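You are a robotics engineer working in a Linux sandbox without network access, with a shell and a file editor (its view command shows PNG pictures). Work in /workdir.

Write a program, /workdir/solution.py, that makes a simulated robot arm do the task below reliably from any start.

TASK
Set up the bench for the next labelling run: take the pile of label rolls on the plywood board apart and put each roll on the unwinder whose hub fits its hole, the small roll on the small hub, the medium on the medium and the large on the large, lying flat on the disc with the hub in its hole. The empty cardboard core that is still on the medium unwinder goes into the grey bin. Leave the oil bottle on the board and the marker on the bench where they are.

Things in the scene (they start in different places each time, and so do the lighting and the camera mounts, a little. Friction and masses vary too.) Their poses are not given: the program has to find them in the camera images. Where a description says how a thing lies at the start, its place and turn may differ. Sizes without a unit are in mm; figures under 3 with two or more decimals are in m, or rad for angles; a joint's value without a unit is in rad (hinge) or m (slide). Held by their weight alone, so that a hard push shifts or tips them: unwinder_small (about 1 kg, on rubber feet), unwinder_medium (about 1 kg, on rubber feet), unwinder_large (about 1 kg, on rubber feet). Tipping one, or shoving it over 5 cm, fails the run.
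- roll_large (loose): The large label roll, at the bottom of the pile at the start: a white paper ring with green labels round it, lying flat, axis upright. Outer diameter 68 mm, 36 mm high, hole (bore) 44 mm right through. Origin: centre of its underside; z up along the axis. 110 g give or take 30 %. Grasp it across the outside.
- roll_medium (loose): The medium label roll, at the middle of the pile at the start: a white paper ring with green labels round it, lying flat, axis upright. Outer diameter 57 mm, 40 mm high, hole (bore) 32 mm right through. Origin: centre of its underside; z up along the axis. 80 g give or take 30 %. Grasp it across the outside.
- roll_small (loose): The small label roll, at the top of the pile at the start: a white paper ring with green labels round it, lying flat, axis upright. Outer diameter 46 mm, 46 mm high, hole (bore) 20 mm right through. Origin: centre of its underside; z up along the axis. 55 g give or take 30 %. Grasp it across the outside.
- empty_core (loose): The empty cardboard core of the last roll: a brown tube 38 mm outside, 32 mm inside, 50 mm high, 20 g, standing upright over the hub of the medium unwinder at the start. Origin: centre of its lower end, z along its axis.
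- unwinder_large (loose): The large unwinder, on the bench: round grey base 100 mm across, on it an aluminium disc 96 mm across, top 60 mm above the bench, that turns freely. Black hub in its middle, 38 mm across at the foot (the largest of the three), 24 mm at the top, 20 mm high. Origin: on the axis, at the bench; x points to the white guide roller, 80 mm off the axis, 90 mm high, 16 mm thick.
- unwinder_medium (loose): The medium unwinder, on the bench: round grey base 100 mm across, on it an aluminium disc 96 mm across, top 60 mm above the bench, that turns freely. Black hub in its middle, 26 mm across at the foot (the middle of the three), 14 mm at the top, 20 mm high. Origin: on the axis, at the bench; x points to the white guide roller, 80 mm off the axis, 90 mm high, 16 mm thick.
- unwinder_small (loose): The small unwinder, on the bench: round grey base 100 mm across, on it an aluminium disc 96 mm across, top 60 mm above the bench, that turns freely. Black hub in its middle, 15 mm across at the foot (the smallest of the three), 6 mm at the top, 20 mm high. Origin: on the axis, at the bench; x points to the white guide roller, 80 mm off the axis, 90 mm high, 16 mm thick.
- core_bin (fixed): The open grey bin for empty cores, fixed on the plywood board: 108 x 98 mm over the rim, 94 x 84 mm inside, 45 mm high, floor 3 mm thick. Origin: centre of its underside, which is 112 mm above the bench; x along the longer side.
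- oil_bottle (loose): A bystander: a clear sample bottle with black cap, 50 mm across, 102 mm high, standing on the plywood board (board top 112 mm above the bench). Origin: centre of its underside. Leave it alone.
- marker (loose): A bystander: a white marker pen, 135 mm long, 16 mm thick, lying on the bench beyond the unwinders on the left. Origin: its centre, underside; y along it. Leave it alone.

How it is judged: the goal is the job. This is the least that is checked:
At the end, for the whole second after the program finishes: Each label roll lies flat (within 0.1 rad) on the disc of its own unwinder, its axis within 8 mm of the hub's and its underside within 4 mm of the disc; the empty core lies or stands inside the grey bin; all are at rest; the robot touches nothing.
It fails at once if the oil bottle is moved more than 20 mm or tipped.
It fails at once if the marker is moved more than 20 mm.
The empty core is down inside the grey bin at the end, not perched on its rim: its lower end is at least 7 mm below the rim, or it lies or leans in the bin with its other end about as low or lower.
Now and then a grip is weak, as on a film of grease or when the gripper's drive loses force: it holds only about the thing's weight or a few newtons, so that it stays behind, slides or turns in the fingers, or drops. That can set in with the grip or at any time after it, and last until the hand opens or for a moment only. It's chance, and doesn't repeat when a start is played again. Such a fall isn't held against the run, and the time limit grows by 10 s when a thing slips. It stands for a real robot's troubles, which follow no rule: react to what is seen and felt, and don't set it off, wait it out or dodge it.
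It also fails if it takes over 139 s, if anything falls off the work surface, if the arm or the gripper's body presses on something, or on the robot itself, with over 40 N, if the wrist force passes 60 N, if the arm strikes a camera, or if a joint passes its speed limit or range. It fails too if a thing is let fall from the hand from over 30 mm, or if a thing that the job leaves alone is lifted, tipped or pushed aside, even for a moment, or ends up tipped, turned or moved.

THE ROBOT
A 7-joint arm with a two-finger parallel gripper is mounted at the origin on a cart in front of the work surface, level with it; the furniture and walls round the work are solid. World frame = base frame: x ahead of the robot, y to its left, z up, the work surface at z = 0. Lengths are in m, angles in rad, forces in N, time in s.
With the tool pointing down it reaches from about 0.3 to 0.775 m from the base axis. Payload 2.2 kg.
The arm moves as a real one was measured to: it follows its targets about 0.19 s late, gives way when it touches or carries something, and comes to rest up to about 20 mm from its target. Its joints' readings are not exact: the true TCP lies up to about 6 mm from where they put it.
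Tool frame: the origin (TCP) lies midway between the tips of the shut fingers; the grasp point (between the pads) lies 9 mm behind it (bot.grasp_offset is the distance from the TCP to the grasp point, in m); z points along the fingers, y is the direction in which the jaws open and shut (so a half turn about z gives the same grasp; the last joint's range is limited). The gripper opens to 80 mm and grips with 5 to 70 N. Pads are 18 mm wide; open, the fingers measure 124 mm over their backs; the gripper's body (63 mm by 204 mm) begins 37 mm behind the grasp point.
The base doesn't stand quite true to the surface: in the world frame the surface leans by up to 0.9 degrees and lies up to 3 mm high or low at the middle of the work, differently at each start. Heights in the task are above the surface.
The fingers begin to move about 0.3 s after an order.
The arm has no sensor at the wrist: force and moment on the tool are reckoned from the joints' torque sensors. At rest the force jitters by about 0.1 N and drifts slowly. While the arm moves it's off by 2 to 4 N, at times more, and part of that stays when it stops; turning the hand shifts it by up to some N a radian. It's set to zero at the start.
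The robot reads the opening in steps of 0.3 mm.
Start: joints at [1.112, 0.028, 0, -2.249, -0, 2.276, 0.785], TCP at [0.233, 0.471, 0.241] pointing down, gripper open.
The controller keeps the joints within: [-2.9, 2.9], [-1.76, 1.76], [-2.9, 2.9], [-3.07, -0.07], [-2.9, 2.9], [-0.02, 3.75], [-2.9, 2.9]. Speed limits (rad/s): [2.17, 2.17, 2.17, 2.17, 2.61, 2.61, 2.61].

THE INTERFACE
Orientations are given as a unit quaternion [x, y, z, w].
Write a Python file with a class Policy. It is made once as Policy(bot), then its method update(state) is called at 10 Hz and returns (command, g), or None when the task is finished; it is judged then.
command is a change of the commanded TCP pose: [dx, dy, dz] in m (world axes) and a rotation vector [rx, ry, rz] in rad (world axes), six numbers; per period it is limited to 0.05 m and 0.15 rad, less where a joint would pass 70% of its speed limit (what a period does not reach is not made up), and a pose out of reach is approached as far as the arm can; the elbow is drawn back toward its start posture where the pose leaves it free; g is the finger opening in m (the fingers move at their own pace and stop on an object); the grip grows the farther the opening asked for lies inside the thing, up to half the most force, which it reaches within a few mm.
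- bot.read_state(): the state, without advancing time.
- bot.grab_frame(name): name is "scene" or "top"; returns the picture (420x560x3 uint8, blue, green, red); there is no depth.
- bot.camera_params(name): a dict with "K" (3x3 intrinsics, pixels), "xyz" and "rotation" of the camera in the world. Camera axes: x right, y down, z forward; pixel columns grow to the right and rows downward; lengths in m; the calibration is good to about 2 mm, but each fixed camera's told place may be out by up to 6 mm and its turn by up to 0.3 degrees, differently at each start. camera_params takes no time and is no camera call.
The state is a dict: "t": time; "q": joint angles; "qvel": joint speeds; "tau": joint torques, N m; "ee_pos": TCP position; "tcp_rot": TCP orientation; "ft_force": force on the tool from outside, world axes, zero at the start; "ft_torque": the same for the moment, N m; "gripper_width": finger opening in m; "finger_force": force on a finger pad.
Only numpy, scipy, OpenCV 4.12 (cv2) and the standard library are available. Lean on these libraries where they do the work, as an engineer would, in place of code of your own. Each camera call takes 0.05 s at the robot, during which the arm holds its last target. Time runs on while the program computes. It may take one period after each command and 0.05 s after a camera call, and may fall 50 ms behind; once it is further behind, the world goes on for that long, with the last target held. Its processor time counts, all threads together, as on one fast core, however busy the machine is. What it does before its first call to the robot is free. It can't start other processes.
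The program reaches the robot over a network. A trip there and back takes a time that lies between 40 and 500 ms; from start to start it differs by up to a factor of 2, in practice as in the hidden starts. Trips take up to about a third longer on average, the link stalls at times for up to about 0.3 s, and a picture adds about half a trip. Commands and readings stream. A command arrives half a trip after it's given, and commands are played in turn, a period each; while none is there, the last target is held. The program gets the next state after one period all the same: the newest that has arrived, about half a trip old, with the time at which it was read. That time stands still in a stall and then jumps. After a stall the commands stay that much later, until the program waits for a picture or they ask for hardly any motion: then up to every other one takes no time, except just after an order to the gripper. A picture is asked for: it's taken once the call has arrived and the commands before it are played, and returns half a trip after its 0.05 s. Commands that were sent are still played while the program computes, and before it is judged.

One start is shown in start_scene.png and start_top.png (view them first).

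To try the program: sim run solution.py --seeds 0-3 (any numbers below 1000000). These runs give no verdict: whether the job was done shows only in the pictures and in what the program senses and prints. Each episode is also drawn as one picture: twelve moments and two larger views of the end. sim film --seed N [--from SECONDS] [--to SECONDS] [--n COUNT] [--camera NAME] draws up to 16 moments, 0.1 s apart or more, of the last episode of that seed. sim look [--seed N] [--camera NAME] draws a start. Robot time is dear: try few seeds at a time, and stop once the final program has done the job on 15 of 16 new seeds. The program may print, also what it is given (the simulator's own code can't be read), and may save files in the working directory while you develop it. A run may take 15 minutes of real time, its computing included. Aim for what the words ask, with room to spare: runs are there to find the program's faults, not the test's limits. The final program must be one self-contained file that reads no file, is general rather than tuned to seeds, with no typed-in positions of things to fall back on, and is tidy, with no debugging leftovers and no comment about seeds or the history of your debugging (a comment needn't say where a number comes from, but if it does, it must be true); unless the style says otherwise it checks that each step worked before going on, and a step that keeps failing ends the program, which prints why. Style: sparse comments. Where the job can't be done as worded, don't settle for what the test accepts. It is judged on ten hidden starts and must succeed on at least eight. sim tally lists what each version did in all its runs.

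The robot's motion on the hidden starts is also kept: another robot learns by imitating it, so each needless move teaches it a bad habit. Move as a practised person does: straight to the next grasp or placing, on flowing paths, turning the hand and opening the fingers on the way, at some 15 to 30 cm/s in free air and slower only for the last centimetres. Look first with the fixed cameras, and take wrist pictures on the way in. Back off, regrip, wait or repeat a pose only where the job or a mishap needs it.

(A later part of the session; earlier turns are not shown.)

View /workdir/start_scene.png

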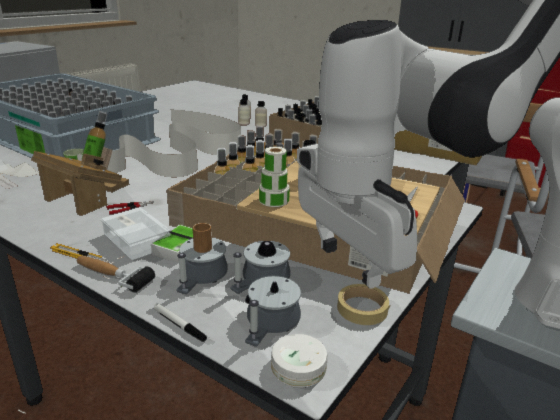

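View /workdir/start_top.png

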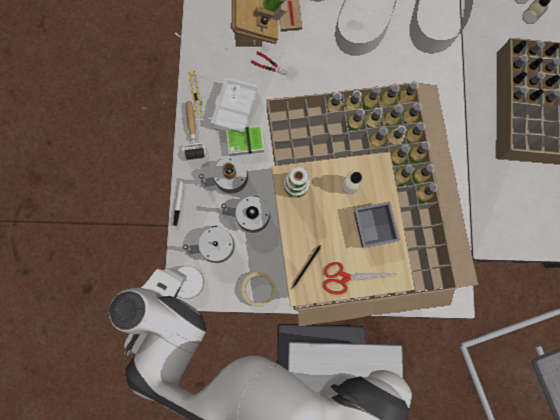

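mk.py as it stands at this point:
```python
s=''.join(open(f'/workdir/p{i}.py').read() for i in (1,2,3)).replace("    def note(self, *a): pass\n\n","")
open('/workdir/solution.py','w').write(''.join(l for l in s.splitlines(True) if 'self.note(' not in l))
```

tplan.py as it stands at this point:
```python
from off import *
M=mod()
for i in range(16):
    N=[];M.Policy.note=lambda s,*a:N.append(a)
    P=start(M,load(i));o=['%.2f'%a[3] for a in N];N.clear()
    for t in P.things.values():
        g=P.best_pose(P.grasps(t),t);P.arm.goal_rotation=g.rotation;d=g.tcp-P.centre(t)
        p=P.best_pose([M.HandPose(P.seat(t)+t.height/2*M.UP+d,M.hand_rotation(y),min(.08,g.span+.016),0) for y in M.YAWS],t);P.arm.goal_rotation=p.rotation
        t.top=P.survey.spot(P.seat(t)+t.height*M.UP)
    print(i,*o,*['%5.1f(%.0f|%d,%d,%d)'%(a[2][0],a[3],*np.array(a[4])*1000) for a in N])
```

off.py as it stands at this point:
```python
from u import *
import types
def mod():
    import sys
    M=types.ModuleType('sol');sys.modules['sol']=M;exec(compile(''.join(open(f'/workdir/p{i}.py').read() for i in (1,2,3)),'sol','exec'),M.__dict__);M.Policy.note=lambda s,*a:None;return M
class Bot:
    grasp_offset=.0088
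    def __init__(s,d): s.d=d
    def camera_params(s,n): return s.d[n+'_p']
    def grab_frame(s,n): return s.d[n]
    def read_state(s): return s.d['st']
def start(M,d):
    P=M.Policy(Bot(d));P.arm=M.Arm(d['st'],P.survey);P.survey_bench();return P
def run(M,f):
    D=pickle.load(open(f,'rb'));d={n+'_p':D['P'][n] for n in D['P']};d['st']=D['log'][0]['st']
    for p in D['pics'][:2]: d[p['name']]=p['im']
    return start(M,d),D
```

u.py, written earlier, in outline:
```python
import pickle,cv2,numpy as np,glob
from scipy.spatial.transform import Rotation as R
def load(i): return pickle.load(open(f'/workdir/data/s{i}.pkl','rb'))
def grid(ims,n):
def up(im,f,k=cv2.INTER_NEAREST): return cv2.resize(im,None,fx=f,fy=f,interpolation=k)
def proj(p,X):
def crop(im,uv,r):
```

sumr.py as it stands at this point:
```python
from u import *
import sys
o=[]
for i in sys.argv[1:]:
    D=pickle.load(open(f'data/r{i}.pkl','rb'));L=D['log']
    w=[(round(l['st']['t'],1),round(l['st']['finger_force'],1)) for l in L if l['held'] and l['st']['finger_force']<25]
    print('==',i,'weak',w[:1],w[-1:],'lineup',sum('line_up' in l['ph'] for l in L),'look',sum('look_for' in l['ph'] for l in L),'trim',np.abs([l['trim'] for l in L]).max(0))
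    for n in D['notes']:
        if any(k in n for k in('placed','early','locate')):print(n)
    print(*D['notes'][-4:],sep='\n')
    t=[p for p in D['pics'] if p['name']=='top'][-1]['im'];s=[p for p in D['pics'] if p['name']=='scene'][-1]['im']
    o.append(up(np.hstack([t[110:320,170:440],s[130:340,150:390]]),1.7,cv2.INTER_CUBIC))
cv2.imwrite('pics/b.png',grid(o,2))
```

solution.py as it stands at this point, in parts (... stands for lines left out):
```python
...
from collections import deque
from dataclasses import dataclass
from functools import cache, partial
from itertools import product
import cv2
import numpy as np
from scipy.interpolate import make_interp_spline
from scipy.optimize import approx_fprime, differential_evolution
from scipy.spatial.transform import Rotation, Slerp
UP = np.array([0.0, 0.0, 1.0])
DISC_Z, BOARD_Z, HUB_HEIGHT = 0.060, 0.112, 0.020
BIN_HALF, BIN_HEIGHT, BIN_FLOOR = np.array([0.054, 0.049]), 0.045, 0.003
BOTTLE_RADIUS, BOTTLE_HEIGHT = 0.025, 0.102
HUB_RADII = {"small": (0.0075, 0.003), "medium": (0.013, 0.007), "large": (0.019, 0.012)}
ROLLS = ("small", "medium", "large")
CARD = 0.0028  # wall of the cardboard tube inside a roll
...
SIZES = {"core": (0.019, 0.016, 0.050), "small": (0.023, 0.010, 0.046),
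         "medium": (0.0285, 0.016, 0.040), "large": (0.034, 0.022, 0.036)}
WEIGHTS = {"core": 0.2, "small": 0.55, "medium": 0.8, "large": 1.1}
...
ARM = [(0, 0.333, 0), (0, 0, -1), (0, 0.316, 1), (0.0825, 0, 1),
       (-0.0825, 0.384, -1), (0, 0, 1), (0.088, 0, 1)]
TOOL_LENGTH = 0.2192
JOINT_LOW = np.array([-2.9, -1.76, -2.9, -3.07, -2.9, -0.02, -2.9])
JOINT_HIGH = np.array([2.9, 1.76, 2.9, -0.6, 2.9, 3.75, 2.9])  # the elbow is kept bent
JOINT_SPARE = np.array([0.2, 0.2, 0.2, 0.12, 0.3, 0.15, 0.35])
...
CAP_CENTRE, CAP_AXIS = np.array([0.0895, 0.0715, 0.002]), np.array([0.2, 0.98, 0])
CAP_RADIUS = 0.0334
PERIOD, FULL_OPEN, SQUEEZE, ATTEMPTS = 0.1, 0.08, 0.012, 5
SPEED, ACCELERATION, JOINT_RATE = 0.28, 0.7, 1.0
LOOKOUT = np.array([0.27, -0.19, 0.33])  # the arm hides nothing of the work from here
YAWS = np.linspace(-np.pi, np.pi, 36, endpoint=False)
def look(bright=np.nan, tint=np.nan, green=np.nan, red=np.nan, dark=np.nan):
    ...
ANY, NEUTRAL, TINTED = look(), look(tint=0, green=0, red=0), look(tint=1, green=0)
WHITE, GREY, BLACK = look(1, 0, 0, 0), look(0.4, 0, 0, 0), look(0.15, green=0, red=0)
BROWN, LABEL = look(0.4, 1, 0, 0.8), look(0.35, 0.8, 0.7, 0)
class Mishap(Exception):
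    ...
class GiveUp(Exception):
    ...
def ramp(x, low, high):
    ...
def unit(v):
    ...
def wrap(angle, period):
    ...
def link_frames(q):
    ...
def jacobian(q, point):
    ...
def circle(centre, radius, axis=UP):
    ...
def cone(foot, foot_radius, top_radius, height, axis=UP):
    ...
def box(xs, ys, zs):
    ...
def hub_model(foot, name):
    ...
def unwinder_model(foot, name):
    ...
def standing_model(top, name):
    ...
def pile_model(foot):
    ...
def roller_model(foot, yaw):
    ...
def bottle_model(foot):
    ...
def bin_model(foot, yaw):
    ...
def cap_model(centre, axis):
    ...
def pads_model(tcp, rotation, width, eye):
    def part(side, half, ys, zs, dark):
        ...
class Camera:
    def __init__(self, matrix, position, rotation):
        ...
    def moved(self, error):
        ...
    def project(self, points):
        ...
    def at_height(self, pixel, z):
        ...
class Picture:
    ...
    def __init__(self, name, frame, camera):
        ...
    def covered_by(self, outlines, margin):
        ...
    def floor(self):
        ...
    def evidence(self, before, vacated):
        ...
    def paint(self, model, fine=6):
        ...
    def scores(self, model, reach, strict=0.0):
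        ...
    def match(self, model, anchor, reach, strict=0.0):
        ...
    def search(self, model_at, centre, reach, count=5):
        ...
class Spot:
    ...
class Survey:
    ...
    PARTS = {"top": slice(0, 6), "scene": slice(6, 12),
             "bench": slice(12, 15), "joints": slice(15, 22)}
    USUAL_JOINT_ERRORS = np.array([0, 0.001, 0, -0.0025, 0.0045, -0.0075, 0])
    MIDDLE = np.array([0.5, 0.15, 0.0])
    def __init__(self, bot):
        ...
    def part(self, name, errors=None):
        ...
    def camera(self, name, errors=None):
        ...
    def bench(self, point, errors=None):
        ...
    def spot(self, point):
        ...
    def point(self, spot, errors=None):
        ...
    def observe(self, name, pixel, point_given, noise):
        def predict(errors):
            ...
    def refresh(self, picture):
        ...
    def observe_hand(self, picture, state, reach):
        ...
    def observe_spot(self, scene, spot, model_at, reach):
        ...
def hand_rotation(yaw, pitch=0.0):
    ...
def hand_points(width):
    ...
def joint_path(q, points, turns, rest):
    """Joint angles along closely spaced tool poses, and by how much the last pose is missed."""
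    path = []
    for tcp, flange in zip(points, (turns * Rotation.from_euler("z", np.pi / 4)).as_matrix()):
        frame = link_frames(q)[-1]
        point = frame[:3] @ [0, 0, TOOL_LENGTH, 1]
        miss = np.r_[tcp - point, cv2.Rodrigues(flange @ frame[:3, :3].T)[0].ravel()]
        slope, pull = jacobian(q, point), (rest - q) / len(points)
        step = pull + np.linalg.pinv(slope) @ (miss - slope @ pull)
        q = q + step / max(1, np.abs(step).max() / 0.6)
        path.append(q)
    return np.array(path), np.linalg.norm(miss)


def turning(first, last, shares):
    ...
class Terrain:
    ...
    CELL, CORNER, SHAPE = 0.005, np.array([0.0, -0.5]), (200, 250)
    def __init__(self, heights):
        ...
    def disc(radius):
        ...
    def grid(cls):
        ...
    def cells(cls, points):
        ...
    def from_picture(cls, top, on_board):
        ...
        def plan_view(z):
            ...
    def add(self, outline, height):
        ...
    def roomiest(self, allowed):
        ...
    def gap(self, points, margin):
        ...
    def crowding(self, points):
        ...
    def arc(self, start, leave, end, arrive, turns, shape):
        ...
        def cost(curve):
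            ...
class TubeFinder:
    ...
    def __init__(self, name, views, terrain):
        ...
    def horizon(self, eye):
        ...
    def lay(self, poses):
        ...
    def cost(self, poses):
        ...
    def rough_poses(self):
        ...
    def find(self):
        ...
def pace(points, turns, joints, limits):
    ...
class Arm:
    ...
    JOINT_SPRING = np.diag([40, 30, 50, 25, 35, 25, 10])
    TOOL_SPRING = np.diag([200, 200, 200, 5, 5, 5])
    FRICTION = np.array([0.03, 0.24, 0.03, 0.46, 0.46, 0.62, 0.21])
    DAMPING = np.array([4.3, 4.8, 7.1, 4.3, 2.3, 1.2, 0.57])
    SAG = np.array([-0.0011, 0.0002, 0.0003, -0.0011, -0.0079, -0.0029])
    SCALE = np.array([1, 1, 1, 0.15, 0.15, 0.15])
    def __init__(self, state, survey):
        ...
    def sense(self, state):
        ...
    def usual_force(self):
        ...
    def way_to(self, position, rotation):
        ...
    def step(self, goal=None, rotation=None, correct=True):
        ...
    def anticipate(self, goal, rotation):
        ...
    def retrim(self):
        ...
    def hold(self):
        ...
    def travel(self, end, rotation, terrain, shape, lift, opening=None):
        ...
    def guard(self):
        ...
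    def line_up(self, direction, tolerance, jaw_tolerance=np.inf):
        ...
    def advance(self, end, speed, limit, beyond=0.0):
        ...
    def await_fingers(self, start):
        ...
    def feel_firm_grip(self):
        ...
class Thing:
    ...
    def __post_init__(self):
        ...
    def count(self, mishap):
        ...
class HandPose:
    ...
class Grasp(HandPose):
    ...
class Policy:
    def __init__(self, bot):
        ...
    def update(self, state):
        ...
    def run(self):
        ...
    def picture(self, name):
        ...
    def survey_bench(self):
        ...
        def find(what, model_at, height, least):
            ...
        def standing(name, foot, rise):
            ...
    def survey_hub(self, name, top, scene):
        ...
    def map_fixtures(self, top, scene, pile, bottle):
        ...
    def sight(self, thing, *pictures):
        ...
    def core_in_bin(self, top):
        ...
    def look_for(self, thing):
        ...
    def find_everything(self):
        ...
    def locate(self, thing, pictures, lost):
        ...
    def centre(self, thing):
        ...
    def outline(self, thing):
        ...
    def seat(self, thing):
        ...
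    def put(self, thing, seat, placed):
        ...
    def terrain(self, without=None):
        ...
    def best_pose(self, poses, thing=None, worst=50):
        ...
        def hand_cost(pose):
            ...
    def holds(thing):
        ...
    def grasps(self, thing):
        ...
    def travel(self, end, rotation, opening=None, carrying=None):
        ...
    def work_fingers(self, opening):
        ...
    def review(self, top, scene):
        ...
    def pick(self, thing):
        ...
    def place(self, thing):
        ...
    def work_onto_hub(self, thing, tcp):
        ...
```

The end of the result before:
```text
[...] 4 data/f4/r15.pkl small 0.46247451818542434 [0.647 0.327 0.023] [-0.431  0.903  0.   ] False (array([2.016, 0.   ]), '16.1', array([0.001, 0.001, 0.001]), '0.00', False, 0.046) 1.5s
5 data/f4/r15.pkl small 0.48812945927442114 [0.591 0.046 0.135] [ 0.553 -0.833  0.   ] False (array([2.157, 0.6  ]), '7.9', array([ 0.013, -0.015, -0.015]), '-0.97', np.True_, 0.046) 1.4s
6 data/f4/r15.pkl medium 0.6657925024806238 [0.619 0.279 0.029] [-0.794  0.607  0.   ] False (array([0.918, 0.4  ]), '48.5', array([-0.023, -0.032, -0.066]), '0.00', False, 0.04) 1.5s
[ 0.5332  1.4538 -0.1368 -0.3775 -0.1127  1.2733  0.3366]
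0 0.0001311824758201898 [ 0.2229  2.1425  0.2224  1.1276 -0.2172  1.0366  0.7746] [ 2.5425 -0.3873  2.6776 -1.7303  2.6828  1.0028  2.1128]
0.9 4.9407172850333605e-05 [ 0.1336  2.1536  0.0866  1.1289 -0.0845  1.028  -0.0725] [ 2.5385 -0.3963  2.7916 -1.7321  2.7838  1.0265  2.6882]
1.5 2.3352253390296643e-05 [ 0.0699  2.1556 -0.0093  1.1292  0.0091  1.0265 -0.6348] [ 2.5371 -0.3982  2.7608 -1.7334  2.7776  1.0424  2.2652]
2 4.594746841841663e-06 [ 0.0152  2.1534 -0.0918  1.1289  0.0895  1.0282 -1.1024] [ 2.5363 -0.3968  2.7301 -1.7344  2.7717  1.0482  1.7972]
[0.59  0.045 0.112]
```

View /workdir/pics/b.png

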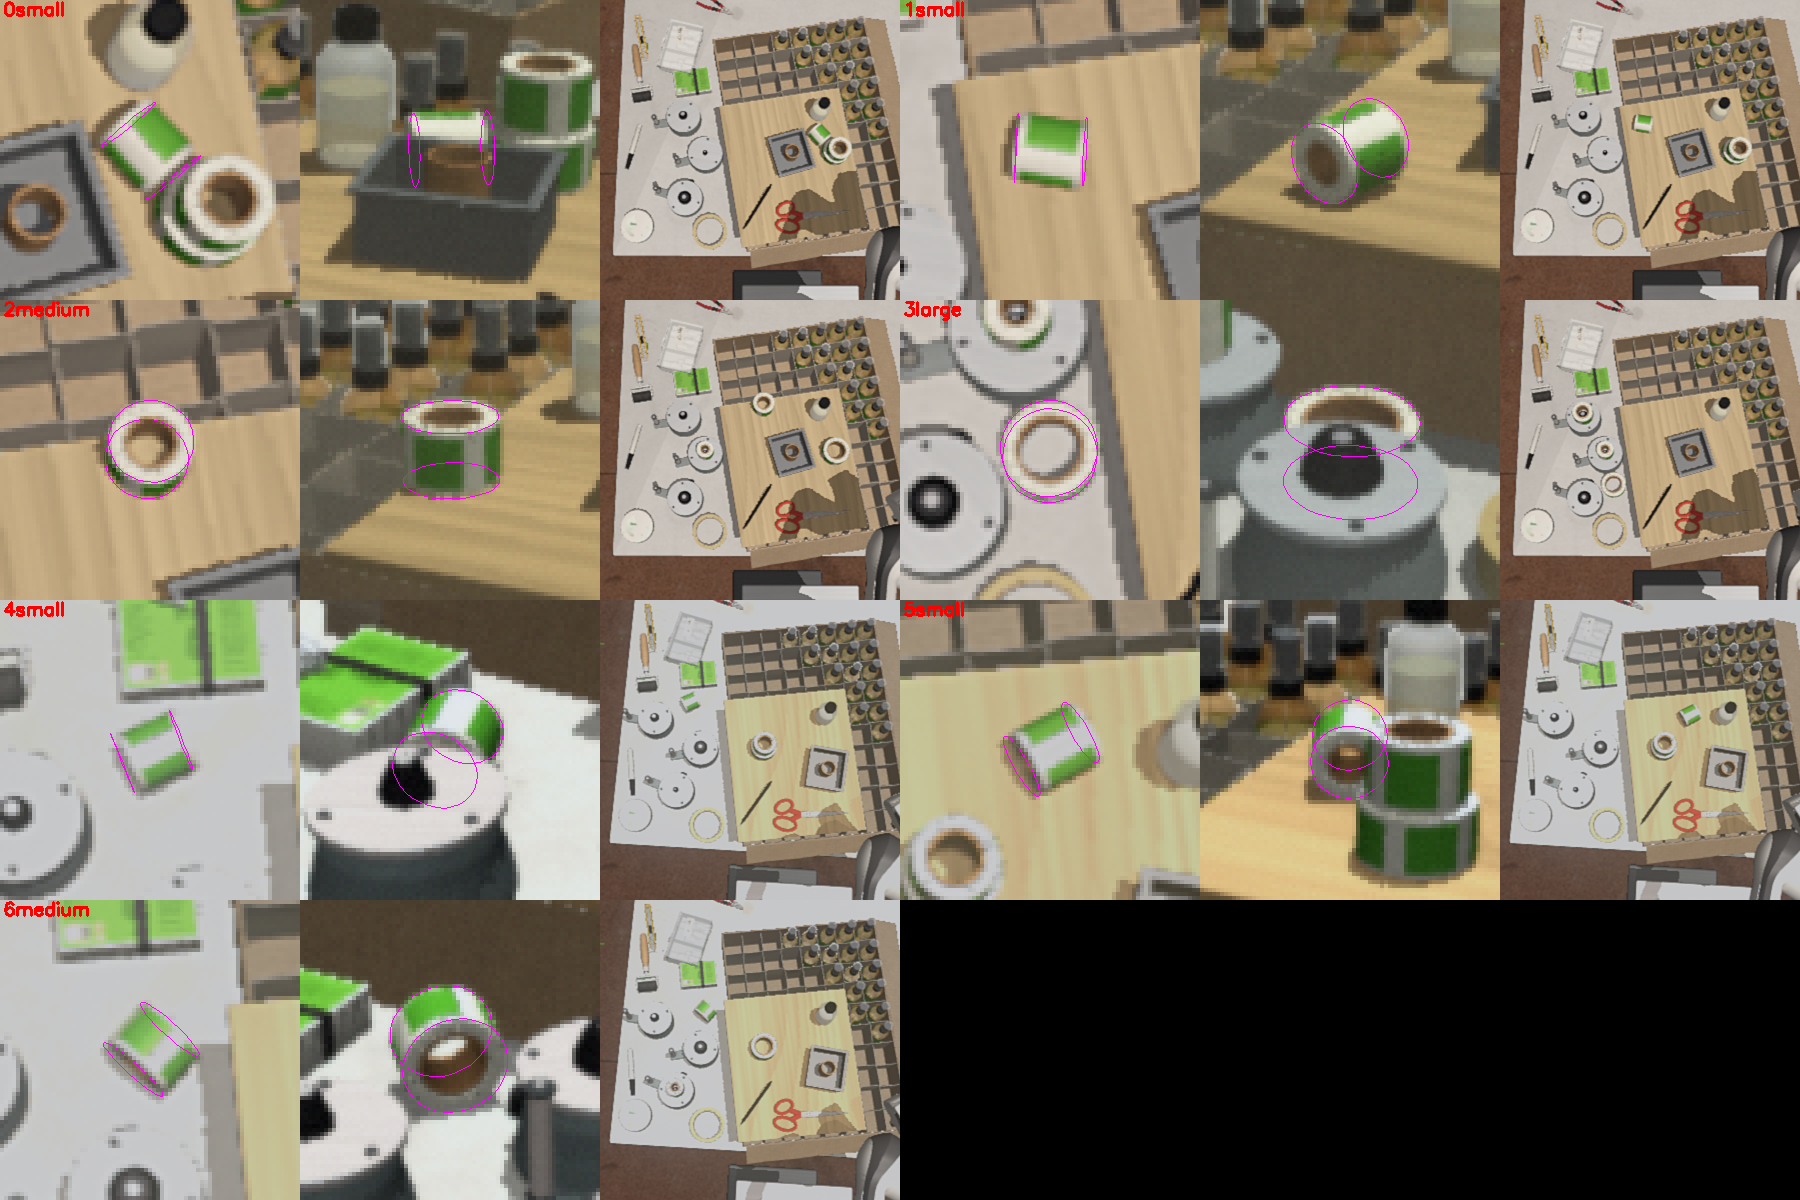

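```bash
cd /workdir; python3 - <<'E'
s=open('p2.py').read()
a="        q = q + step / max(1, np.abs(step).max() / 0.6)\n";assert a in s
s=s.replace(a,"        q = np.clip(q + step / max(1, np.abs(step).max() / 0.6), JOINT_LOW, JOINT_HIGH)\n")
open('p2.py','w').write(s)
E
python3 mk.py; python3 tplan.py | tail -3; python3 - <<'E'
from off import *
M=mod();P=start(M,load(15));sh=np.minimum(np.arange(1,15)/12,1)
for p in ([.64,.33,.075],[.62,.42,.075],[.65,.42,.075]):
    j,m=M.joint_path(P.arm.rest,P.arm.goal+np.outer(sh,p-P.arm.goal),M.turning(P.arm.goal_rotation,M.hand_rotation(2),sh),P.arm.rest);print(np.hypot(*p[:2]),m,j[-1])
E
cat > ends.py <<'E'
from u import *
import re,sys
o=[]
for s,f in re.findall(r'seed (\d+) drawn, picture: (\S+)',open(sys.argv[1]).read()):
    im=cv2.imread(f)[675:];im=up(np.hstack([im[130:340,170:470],im[150:360,750:1050]]),1.5,cv2.INTER_CUBIC);cv2.putText(im,s,(4,20),0,.7,(0,0,255),2);o.append(im)
cv2.imwrite('pics/b.png',grid(o,2))
E
sim run solution.py --seeds 100-107 > f1.log; grep -v -e drawn -e printed f1.log; python3 ends.py f1.log
```

View /workdir/pics/b.png

```text
13 0.67 0.97   1.7(1|26,26,26)   2.1(4|16,-16,-16)   2.1(0|67,21,21)   2.1(0|21,21,21)   2.1(0|53,16,16)   2.1(0|18,18,18)   2.1(0|14,14,14)   1.9(0|15,15,15)
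14 0.79 0.93   1.9(1|25,25,5)   2.1(4|16,-16,-16)   2.1(0|37,21,21)   2.1(0|14,14,14)   2.6(1|53,16,8)   2.4(0|16,16,10)   2.6(2|14,14,-30)   1.7(1|13,13,13)
15 0.66 0.93   2.1(1|25,25,5)   2.1(4|16,-16,-16)   2.1(0|67,21,21)   2.1(0|21,21,21)   2.1(0|52,16,16)   2.1(0|17,17,17)   2.1(0|14,14,14)   2.1(1|14,14,-5)
0.7200694410957876 9.95609889332915e-05 [ 0.4762  0.8303 -0.0001 -1.4601  0.0001  2.2905 -0.7386]
0.7488658090739622 0.00010526003624760216 [ 0.5737  0.9312  0.0307 -1.2746 -0.0305  2.2054 -0.6045]
0.7738862965578341 0.00022622386255623144 [ 0.5556  1.041   0.0298 -1.0719 -0.03    2.1125 -0.6285]
seed 100: ran (34.33 s, 1.27 s of it while the program computed)
  peaks (forces smoothed over 0.04 s; joint_speed as a share of its limit): {'wrist_N': 8.59, 'joint_speed': 0.4}
    Done: each roll is on its unwinder and the core is in the bin.
seed 101: ran (37.33 s, 1.29 s of it while the program computed)
  peaks (forces smoothed over 0.04 s; joint_speed as a share of its limit): {'wrist_N': 4.55, 'joint_speed': 0.37}
    Done: each roll is on its unwinder and the core is in the bin.
seed 102: ran (36.18 s, 1.45 s of it while the program computed)
  peaks (forces smoothed over 0.04 s; joint_speed as a share of its limit): {'wrist_N': 8.05, 'joint_speed': 0.43}
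    Done: each roll is on its unwinder and the core is in the bin.
seed 103: ran (34.95 s, 1.26 s of it while the program computed)
  peaks (forces smoothed over 0.04 s; joint_speed as a share of its limit): {'wrist_N': 8.44, 'joint_speed': 0.41}
    Done: each roll is on its unwinder and the core is in the bin.
seed 104: ran (35.59 s, 1.33 s of it while the program computed)
  peaks (forces smoothed over 0.04 s; joint_speed as a share of its limit): {'wrist_N': 9.9, 'joint_speed': 0.41}
    Done: each roll is on its unwinder and the core is in the bin.
seed 105: ran (37.31 s, 1.33 s of it while the program computed)
  peaks (forces smoothed over 0.04 s; joint_speed as a share of its limit): {'wrist_N': 5.86, 'joint_speed': 0.39}
    Done: each roll is on its unwinder and the core is in the bin.
seed 106: ran (37.46 s, 1.32 s of it while the program computed)
  peaks (forces smoothed over 0.04 s; joint_speed as a share of its limit): {'wrist_N': 4.86, 'joint_speed': 0.38}
    Done: each roll is on its unwinder and the core is in the bin.
seed 107: ran (42.07 s, 1.23 s of it while the program computed)
  peaks (forces smoothed over 0.04 s; joint_speed as a share of its limit): {'wrist_N': 4.4, 'joint_speed': 0.38}
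    core: it slipped out of the fingers
    Done: each roll is on its unwinder and the core is in the bin.
8 run
```

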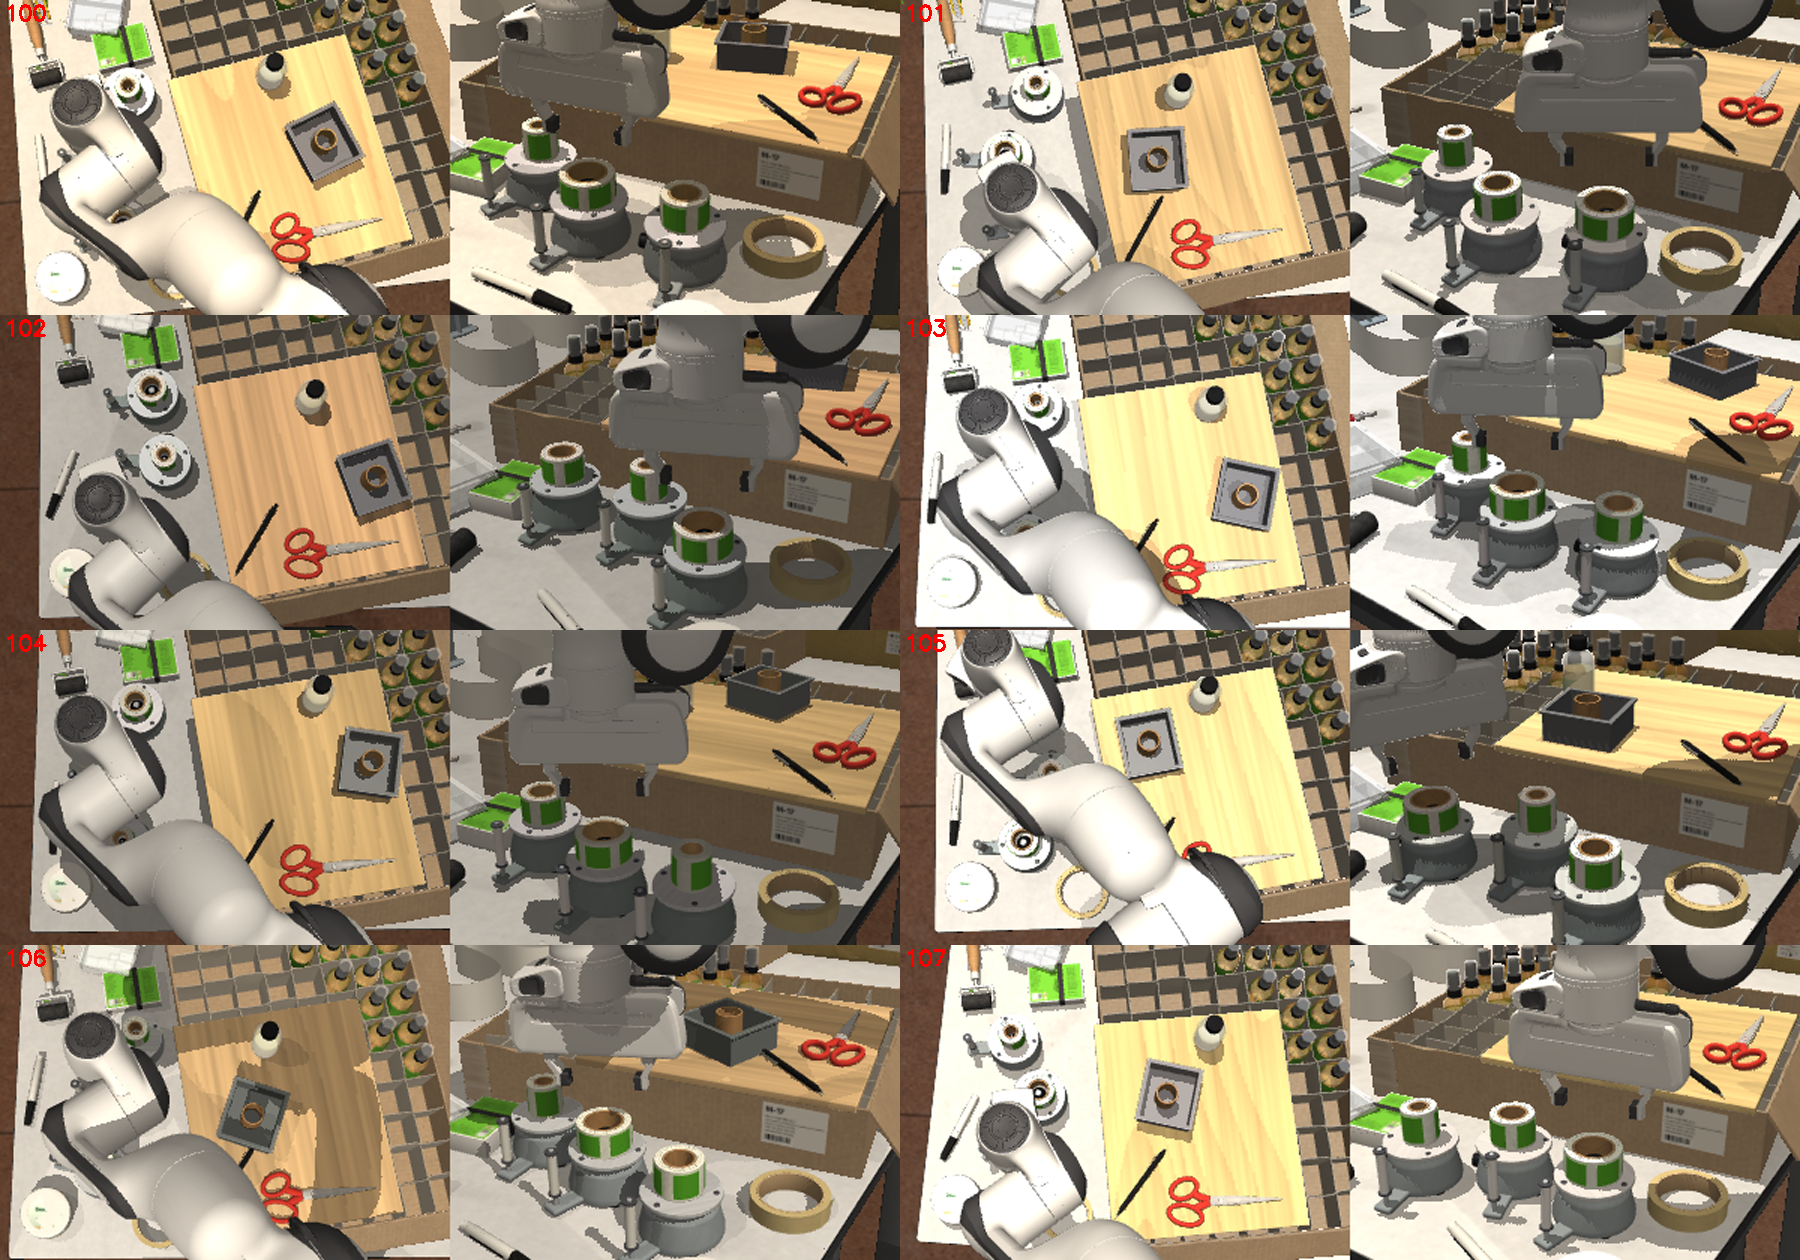

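```bash
cd /workdir && sim run solution.py --seeds 108-115 > f2.log; grep -v -e drawn -e printed f2.log; python3 ends.py f2.log
```

```text
seed 108: ran (37.88 s, 1.24 s of it while the program computed)
  peaks (forces smoothed over 0.04 s; joint_speed as a share of its limit): {'wrist_N': 8.79, 'joint_speed': 0.38}
    Done: each roll is on its unwinder and the core is in the bin.
seed 109: ran (35.39 s, 1.24 s of it while the program computed)
  peaks (forces smoothed over 0.04 s; joint_speed as a share of its limit): {'wrist_N': 12.19, 'joint_speed': 0.37}
    Done: each roll is on its unwinder and the core is in the bin.
seed 110: ran (35.27 s, 1.24 s of it while the program computed)
  peaks (forces smoothed over 0.04 s; joint_speed as a share of its limit): {'wrist_N': 4.46, 'joint_speed': 0.38}
    Done: each roll is on its unwinder and the core is in the bin.
seed 111: ran (35.85 s, 1.34 s of it while the program computed)
  peaks (forces smoothed over 0.04 s; joint_speed as a share of its limit): {'wrist_N': 5.2, 'joint_speed': 0.4}
    Done: each roll is on its unwinder and the core is in the bin.
seed 112: ran (35.91 s, 1.23 s of it while the program computed)
  peaks (forces smoothed over 0.04 s; joint_speed as a share of its limit): {'wrist_N': 7.79, 'joint_speed': 0.37}
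    Done: each roll is on its unwinder and the core is in the bin.
seed 113: ran (35.12 s, 1.32 s of it while the program computed)
  peaks (forces smoothed over 0.04 s; joint_speed as a share of its limit): {'wrist_N': 6.47, 'joint_speed': 0.43}
    Done: each roll is on its unwinder and the core is in the bin.
seed 114: ran (45.73 s, 1.33 s of it while the program computed)
  peaks (forces smoothed over 0.04 s; joint_speed as a share of its limit): {'wrist_N': 6.6, 'joint_speed': 0.4}
    large: it slipped out of the fingers
    Done: each roll is on its unwinder and the core is in the bin.
seed 115: ran (41.5 s, 1.41 s of it while the program computed)
  peaks (forces smoothed over 0.04 s; joint_speed as a share of its limit): {'wrist_N': 6.57, 'joint_speed': 0.41}
    large: it slipped out of the fingers
    Done: each roll is on its unwinder and the core is in the bin.
8 run
```

View /workdir/pics/b.png

```bash
cd /workdir && sim tally | tail -40; for s in 107 114 115; do sim film --seed $s --n 16; done; python3 -m pyflakes solution.py; grep -n -i -e note -e seed -e debug -e 'open(' solution.py; wc -l solution.py
```

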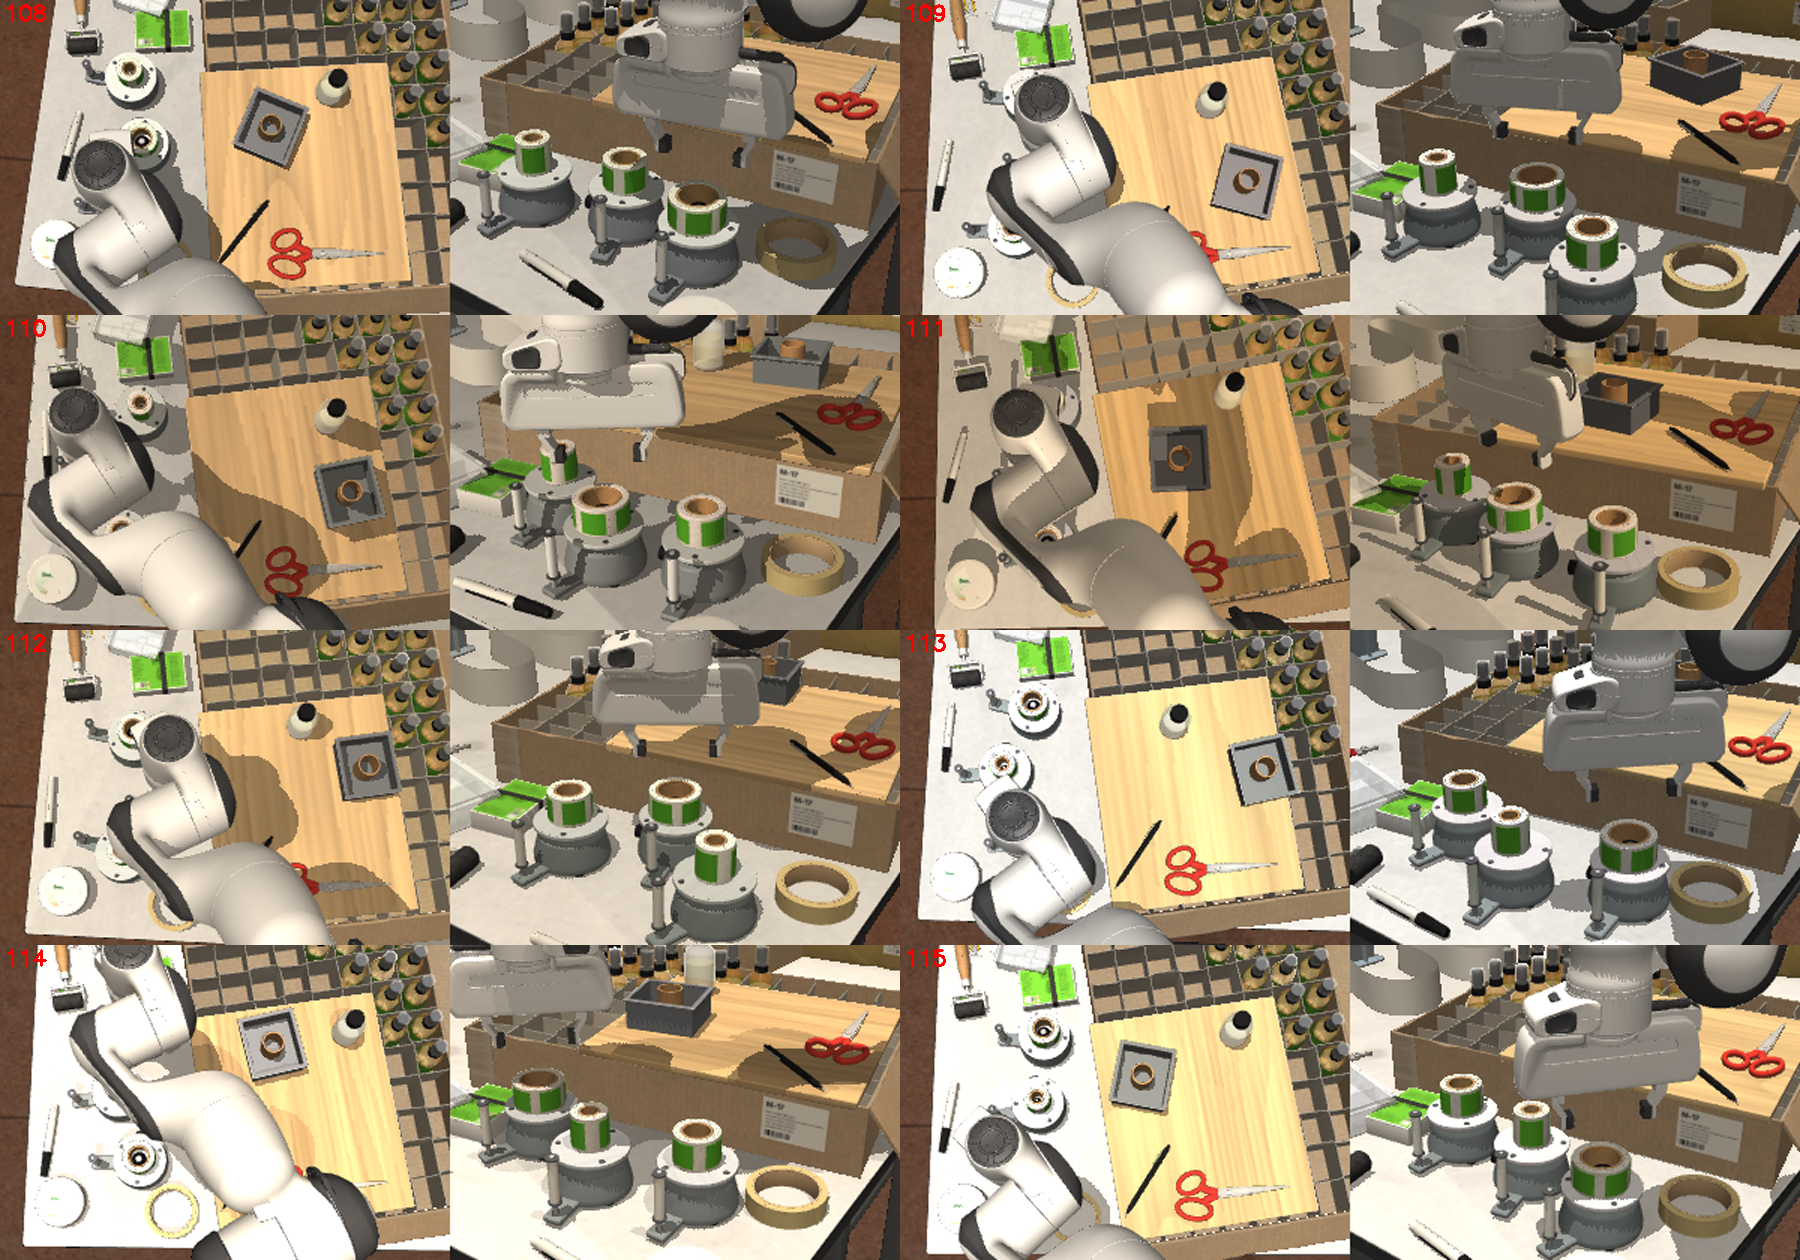

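```text
versions 1-1: 2 runs
version 2, grab.py: 16 runs, on seeds 0-15; peak wrist force 0 N, highest fall 0 mm, largest shift of a thing to be left alone 0 mm
version 3, probe.py: 4 runs, on seeds 0-3; peak wrist force 2 N, highest fall 0 mm, largest shift of a thing to be left alone 0 mm
version 4, dev.py: 3 runs, on seeds 0-2; peak wrist force 14 N, highest fall 0 mm, largest shift of a thing to be left alone 0 mm
version 5, dev.py: 4 runs, on seeds 3-6; peak wrist force 0 N, highest fall 0 mm, largest shift of a thing to be left alone 0 mm
version 6, dev.py: 4 runs, on seeds 3-6; peak wrist force 9 N, highest fall 0 mm, largest shift of a thing to be left alone 0 mm
version 7, dev.py: 4 runs, on seeds 7-10; peak wrist force 8 N, highest fall 65 mm, largest shift of a thing to be left alone 0 mm
version 8, dev.py: 4 runs, on seeds 7-10; peak wrist force 27 N, highest fall 65 mm, largest shift of a thing to be left alone 0 mm
version 9, dev.py: 4 runs, on seeds 11-14; peak wrist force 46 N, highest fall 146 mm, largest shift of a thing to be left alone 1 mm
version 10, dev.py: 8 runs, on seeds 20-27; peak wrist force 12 N, highest fall 0 mm, largest shift of a thing to be left alone 0 mm
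version 11, dev.py: 4 runs, on seeds 28-31; peak wrist force 10 N, highest fall 0 mm, largest shift of a thing to be left alone 0 mm
version 12, dev.py: 3 runs, on seeds 11,14-15; peak wrist force 14 N, highest fall 106 mm, largest shift of a thing to be left alone 0 mm
version 13, solution.py as it stands: 16 runs, on seeds 100-115; peak wrist force 12 N, highest fall 0 mm, largest shift of a thing to be left alone 0 mm
picture: /workdir/pics/part_0_107.png
picture: /workdir/pics/part_1_114.png
picture: /workdir/pics/part_2_115.png
891:        """Check that the thing stands about where it should, and note exactly where."""
1174 solution.py
```

View /workdir/pics/part_1_114.png

View /workdir/pics/part_0_107.png

View /workdir/pics/part_2_115.png

```bash
cd /workdir && python3 - <<'E'
import ast,re
s=open('solution.py').read();t=ast.parse(s)
names=[n.name for n in ast.walk(t) if isinstance(n,(ast.FunctionDef,ast.ClassDef))]
for n in t.body:
    if isinstance(n,ast.Assign): names+=[x.id for g in n.targets for x in ast.walk(g) if isinstance(x,ast.Name)]
    if isinstance(n,(ast.Import,ast.ImportFrom)): names+=[a.asname or a.name for a in n.names]
print('unused:',[n for n in set(names) if len(re.findall(r'\b'+n+r'\b',s))<2])
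E
grep -n -e '^import' -e '^from' -e 'print(' solution.py; grep -h ' ran ' f*.log | grep 'seed 10[0-7]'
```

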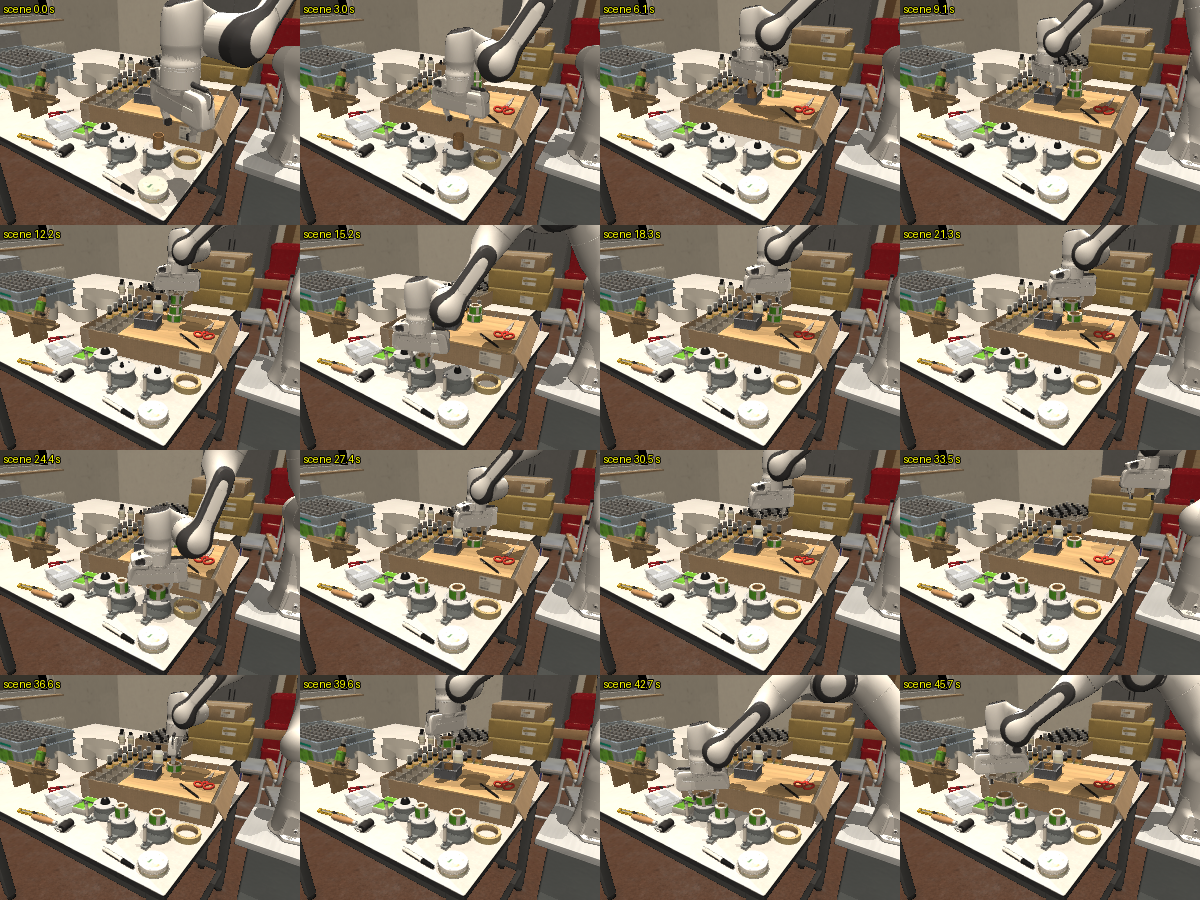

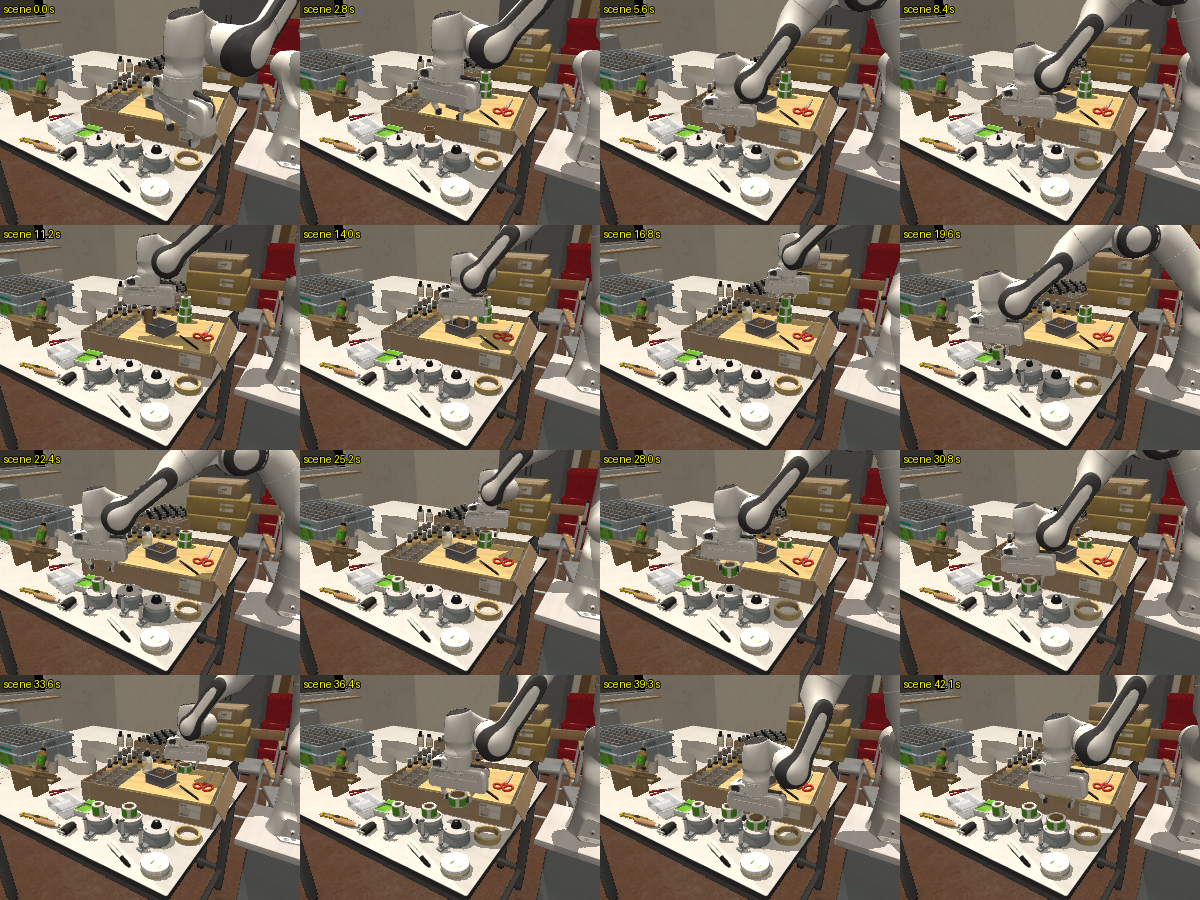

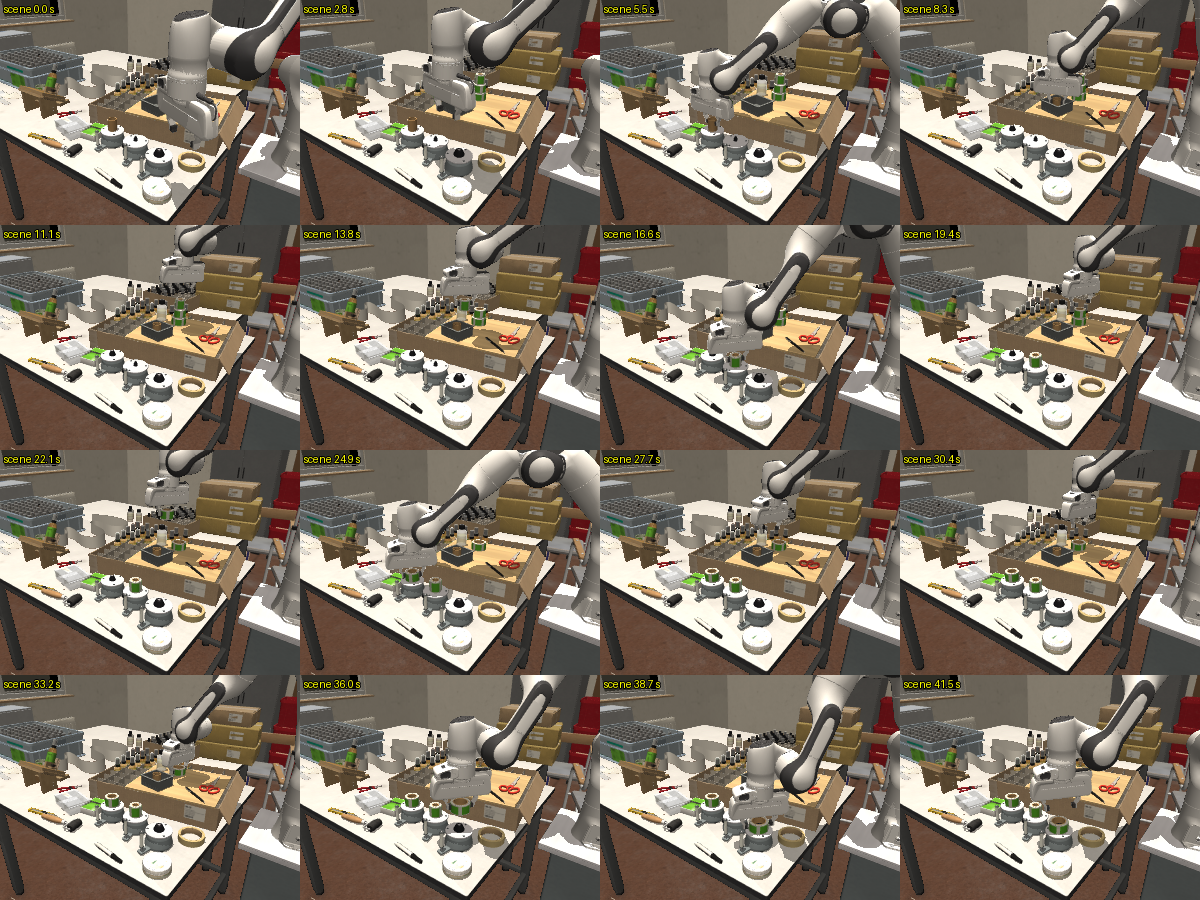

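```text
unused: ['update', 'Policy', '__post_init__']
2:from collections import deque
3:from dataclasses import dataclass
4:from functools import cache, partial
5:from itertools import product
7:import cv2
8:import numpy as np
9:from scipy.interpolate import make_interp_spline
10:from scipy.optimize import approx_fprime, differential_evolution
11:from scipy.spatial.transform import Rotation, Slerp
758:        print(f"{self.name}: {mishap}")
796:            print(f"Stopped: {reason}.")
819:        print("Done: each roll is on its unwinder and the core is in the bin.")
1115:            print(f"{thing.name}: the grip is weak, gripping again")
seed 100: ran (34.33 s, 1.27 s of it while the program computed)
seed 101: ran (37.33 s, 1.29 s of it while the program computed)
seed 102: ran (36.18 s, 1.45 s of it while the program computed)
seed 103: ran (34.95 s, 1.26 s of it while the program computed)
seed 104: ran (35.59 s, 1.33 s of it while the program computed)
seed 105: ran (37.31 s, 1.33 s of it while the program computed)
seed 106: ran (37.46 s, 1.32 s of it while the program computed)
seed 107: ran (42.07 s, 1.23 s of it while the program computed)
```

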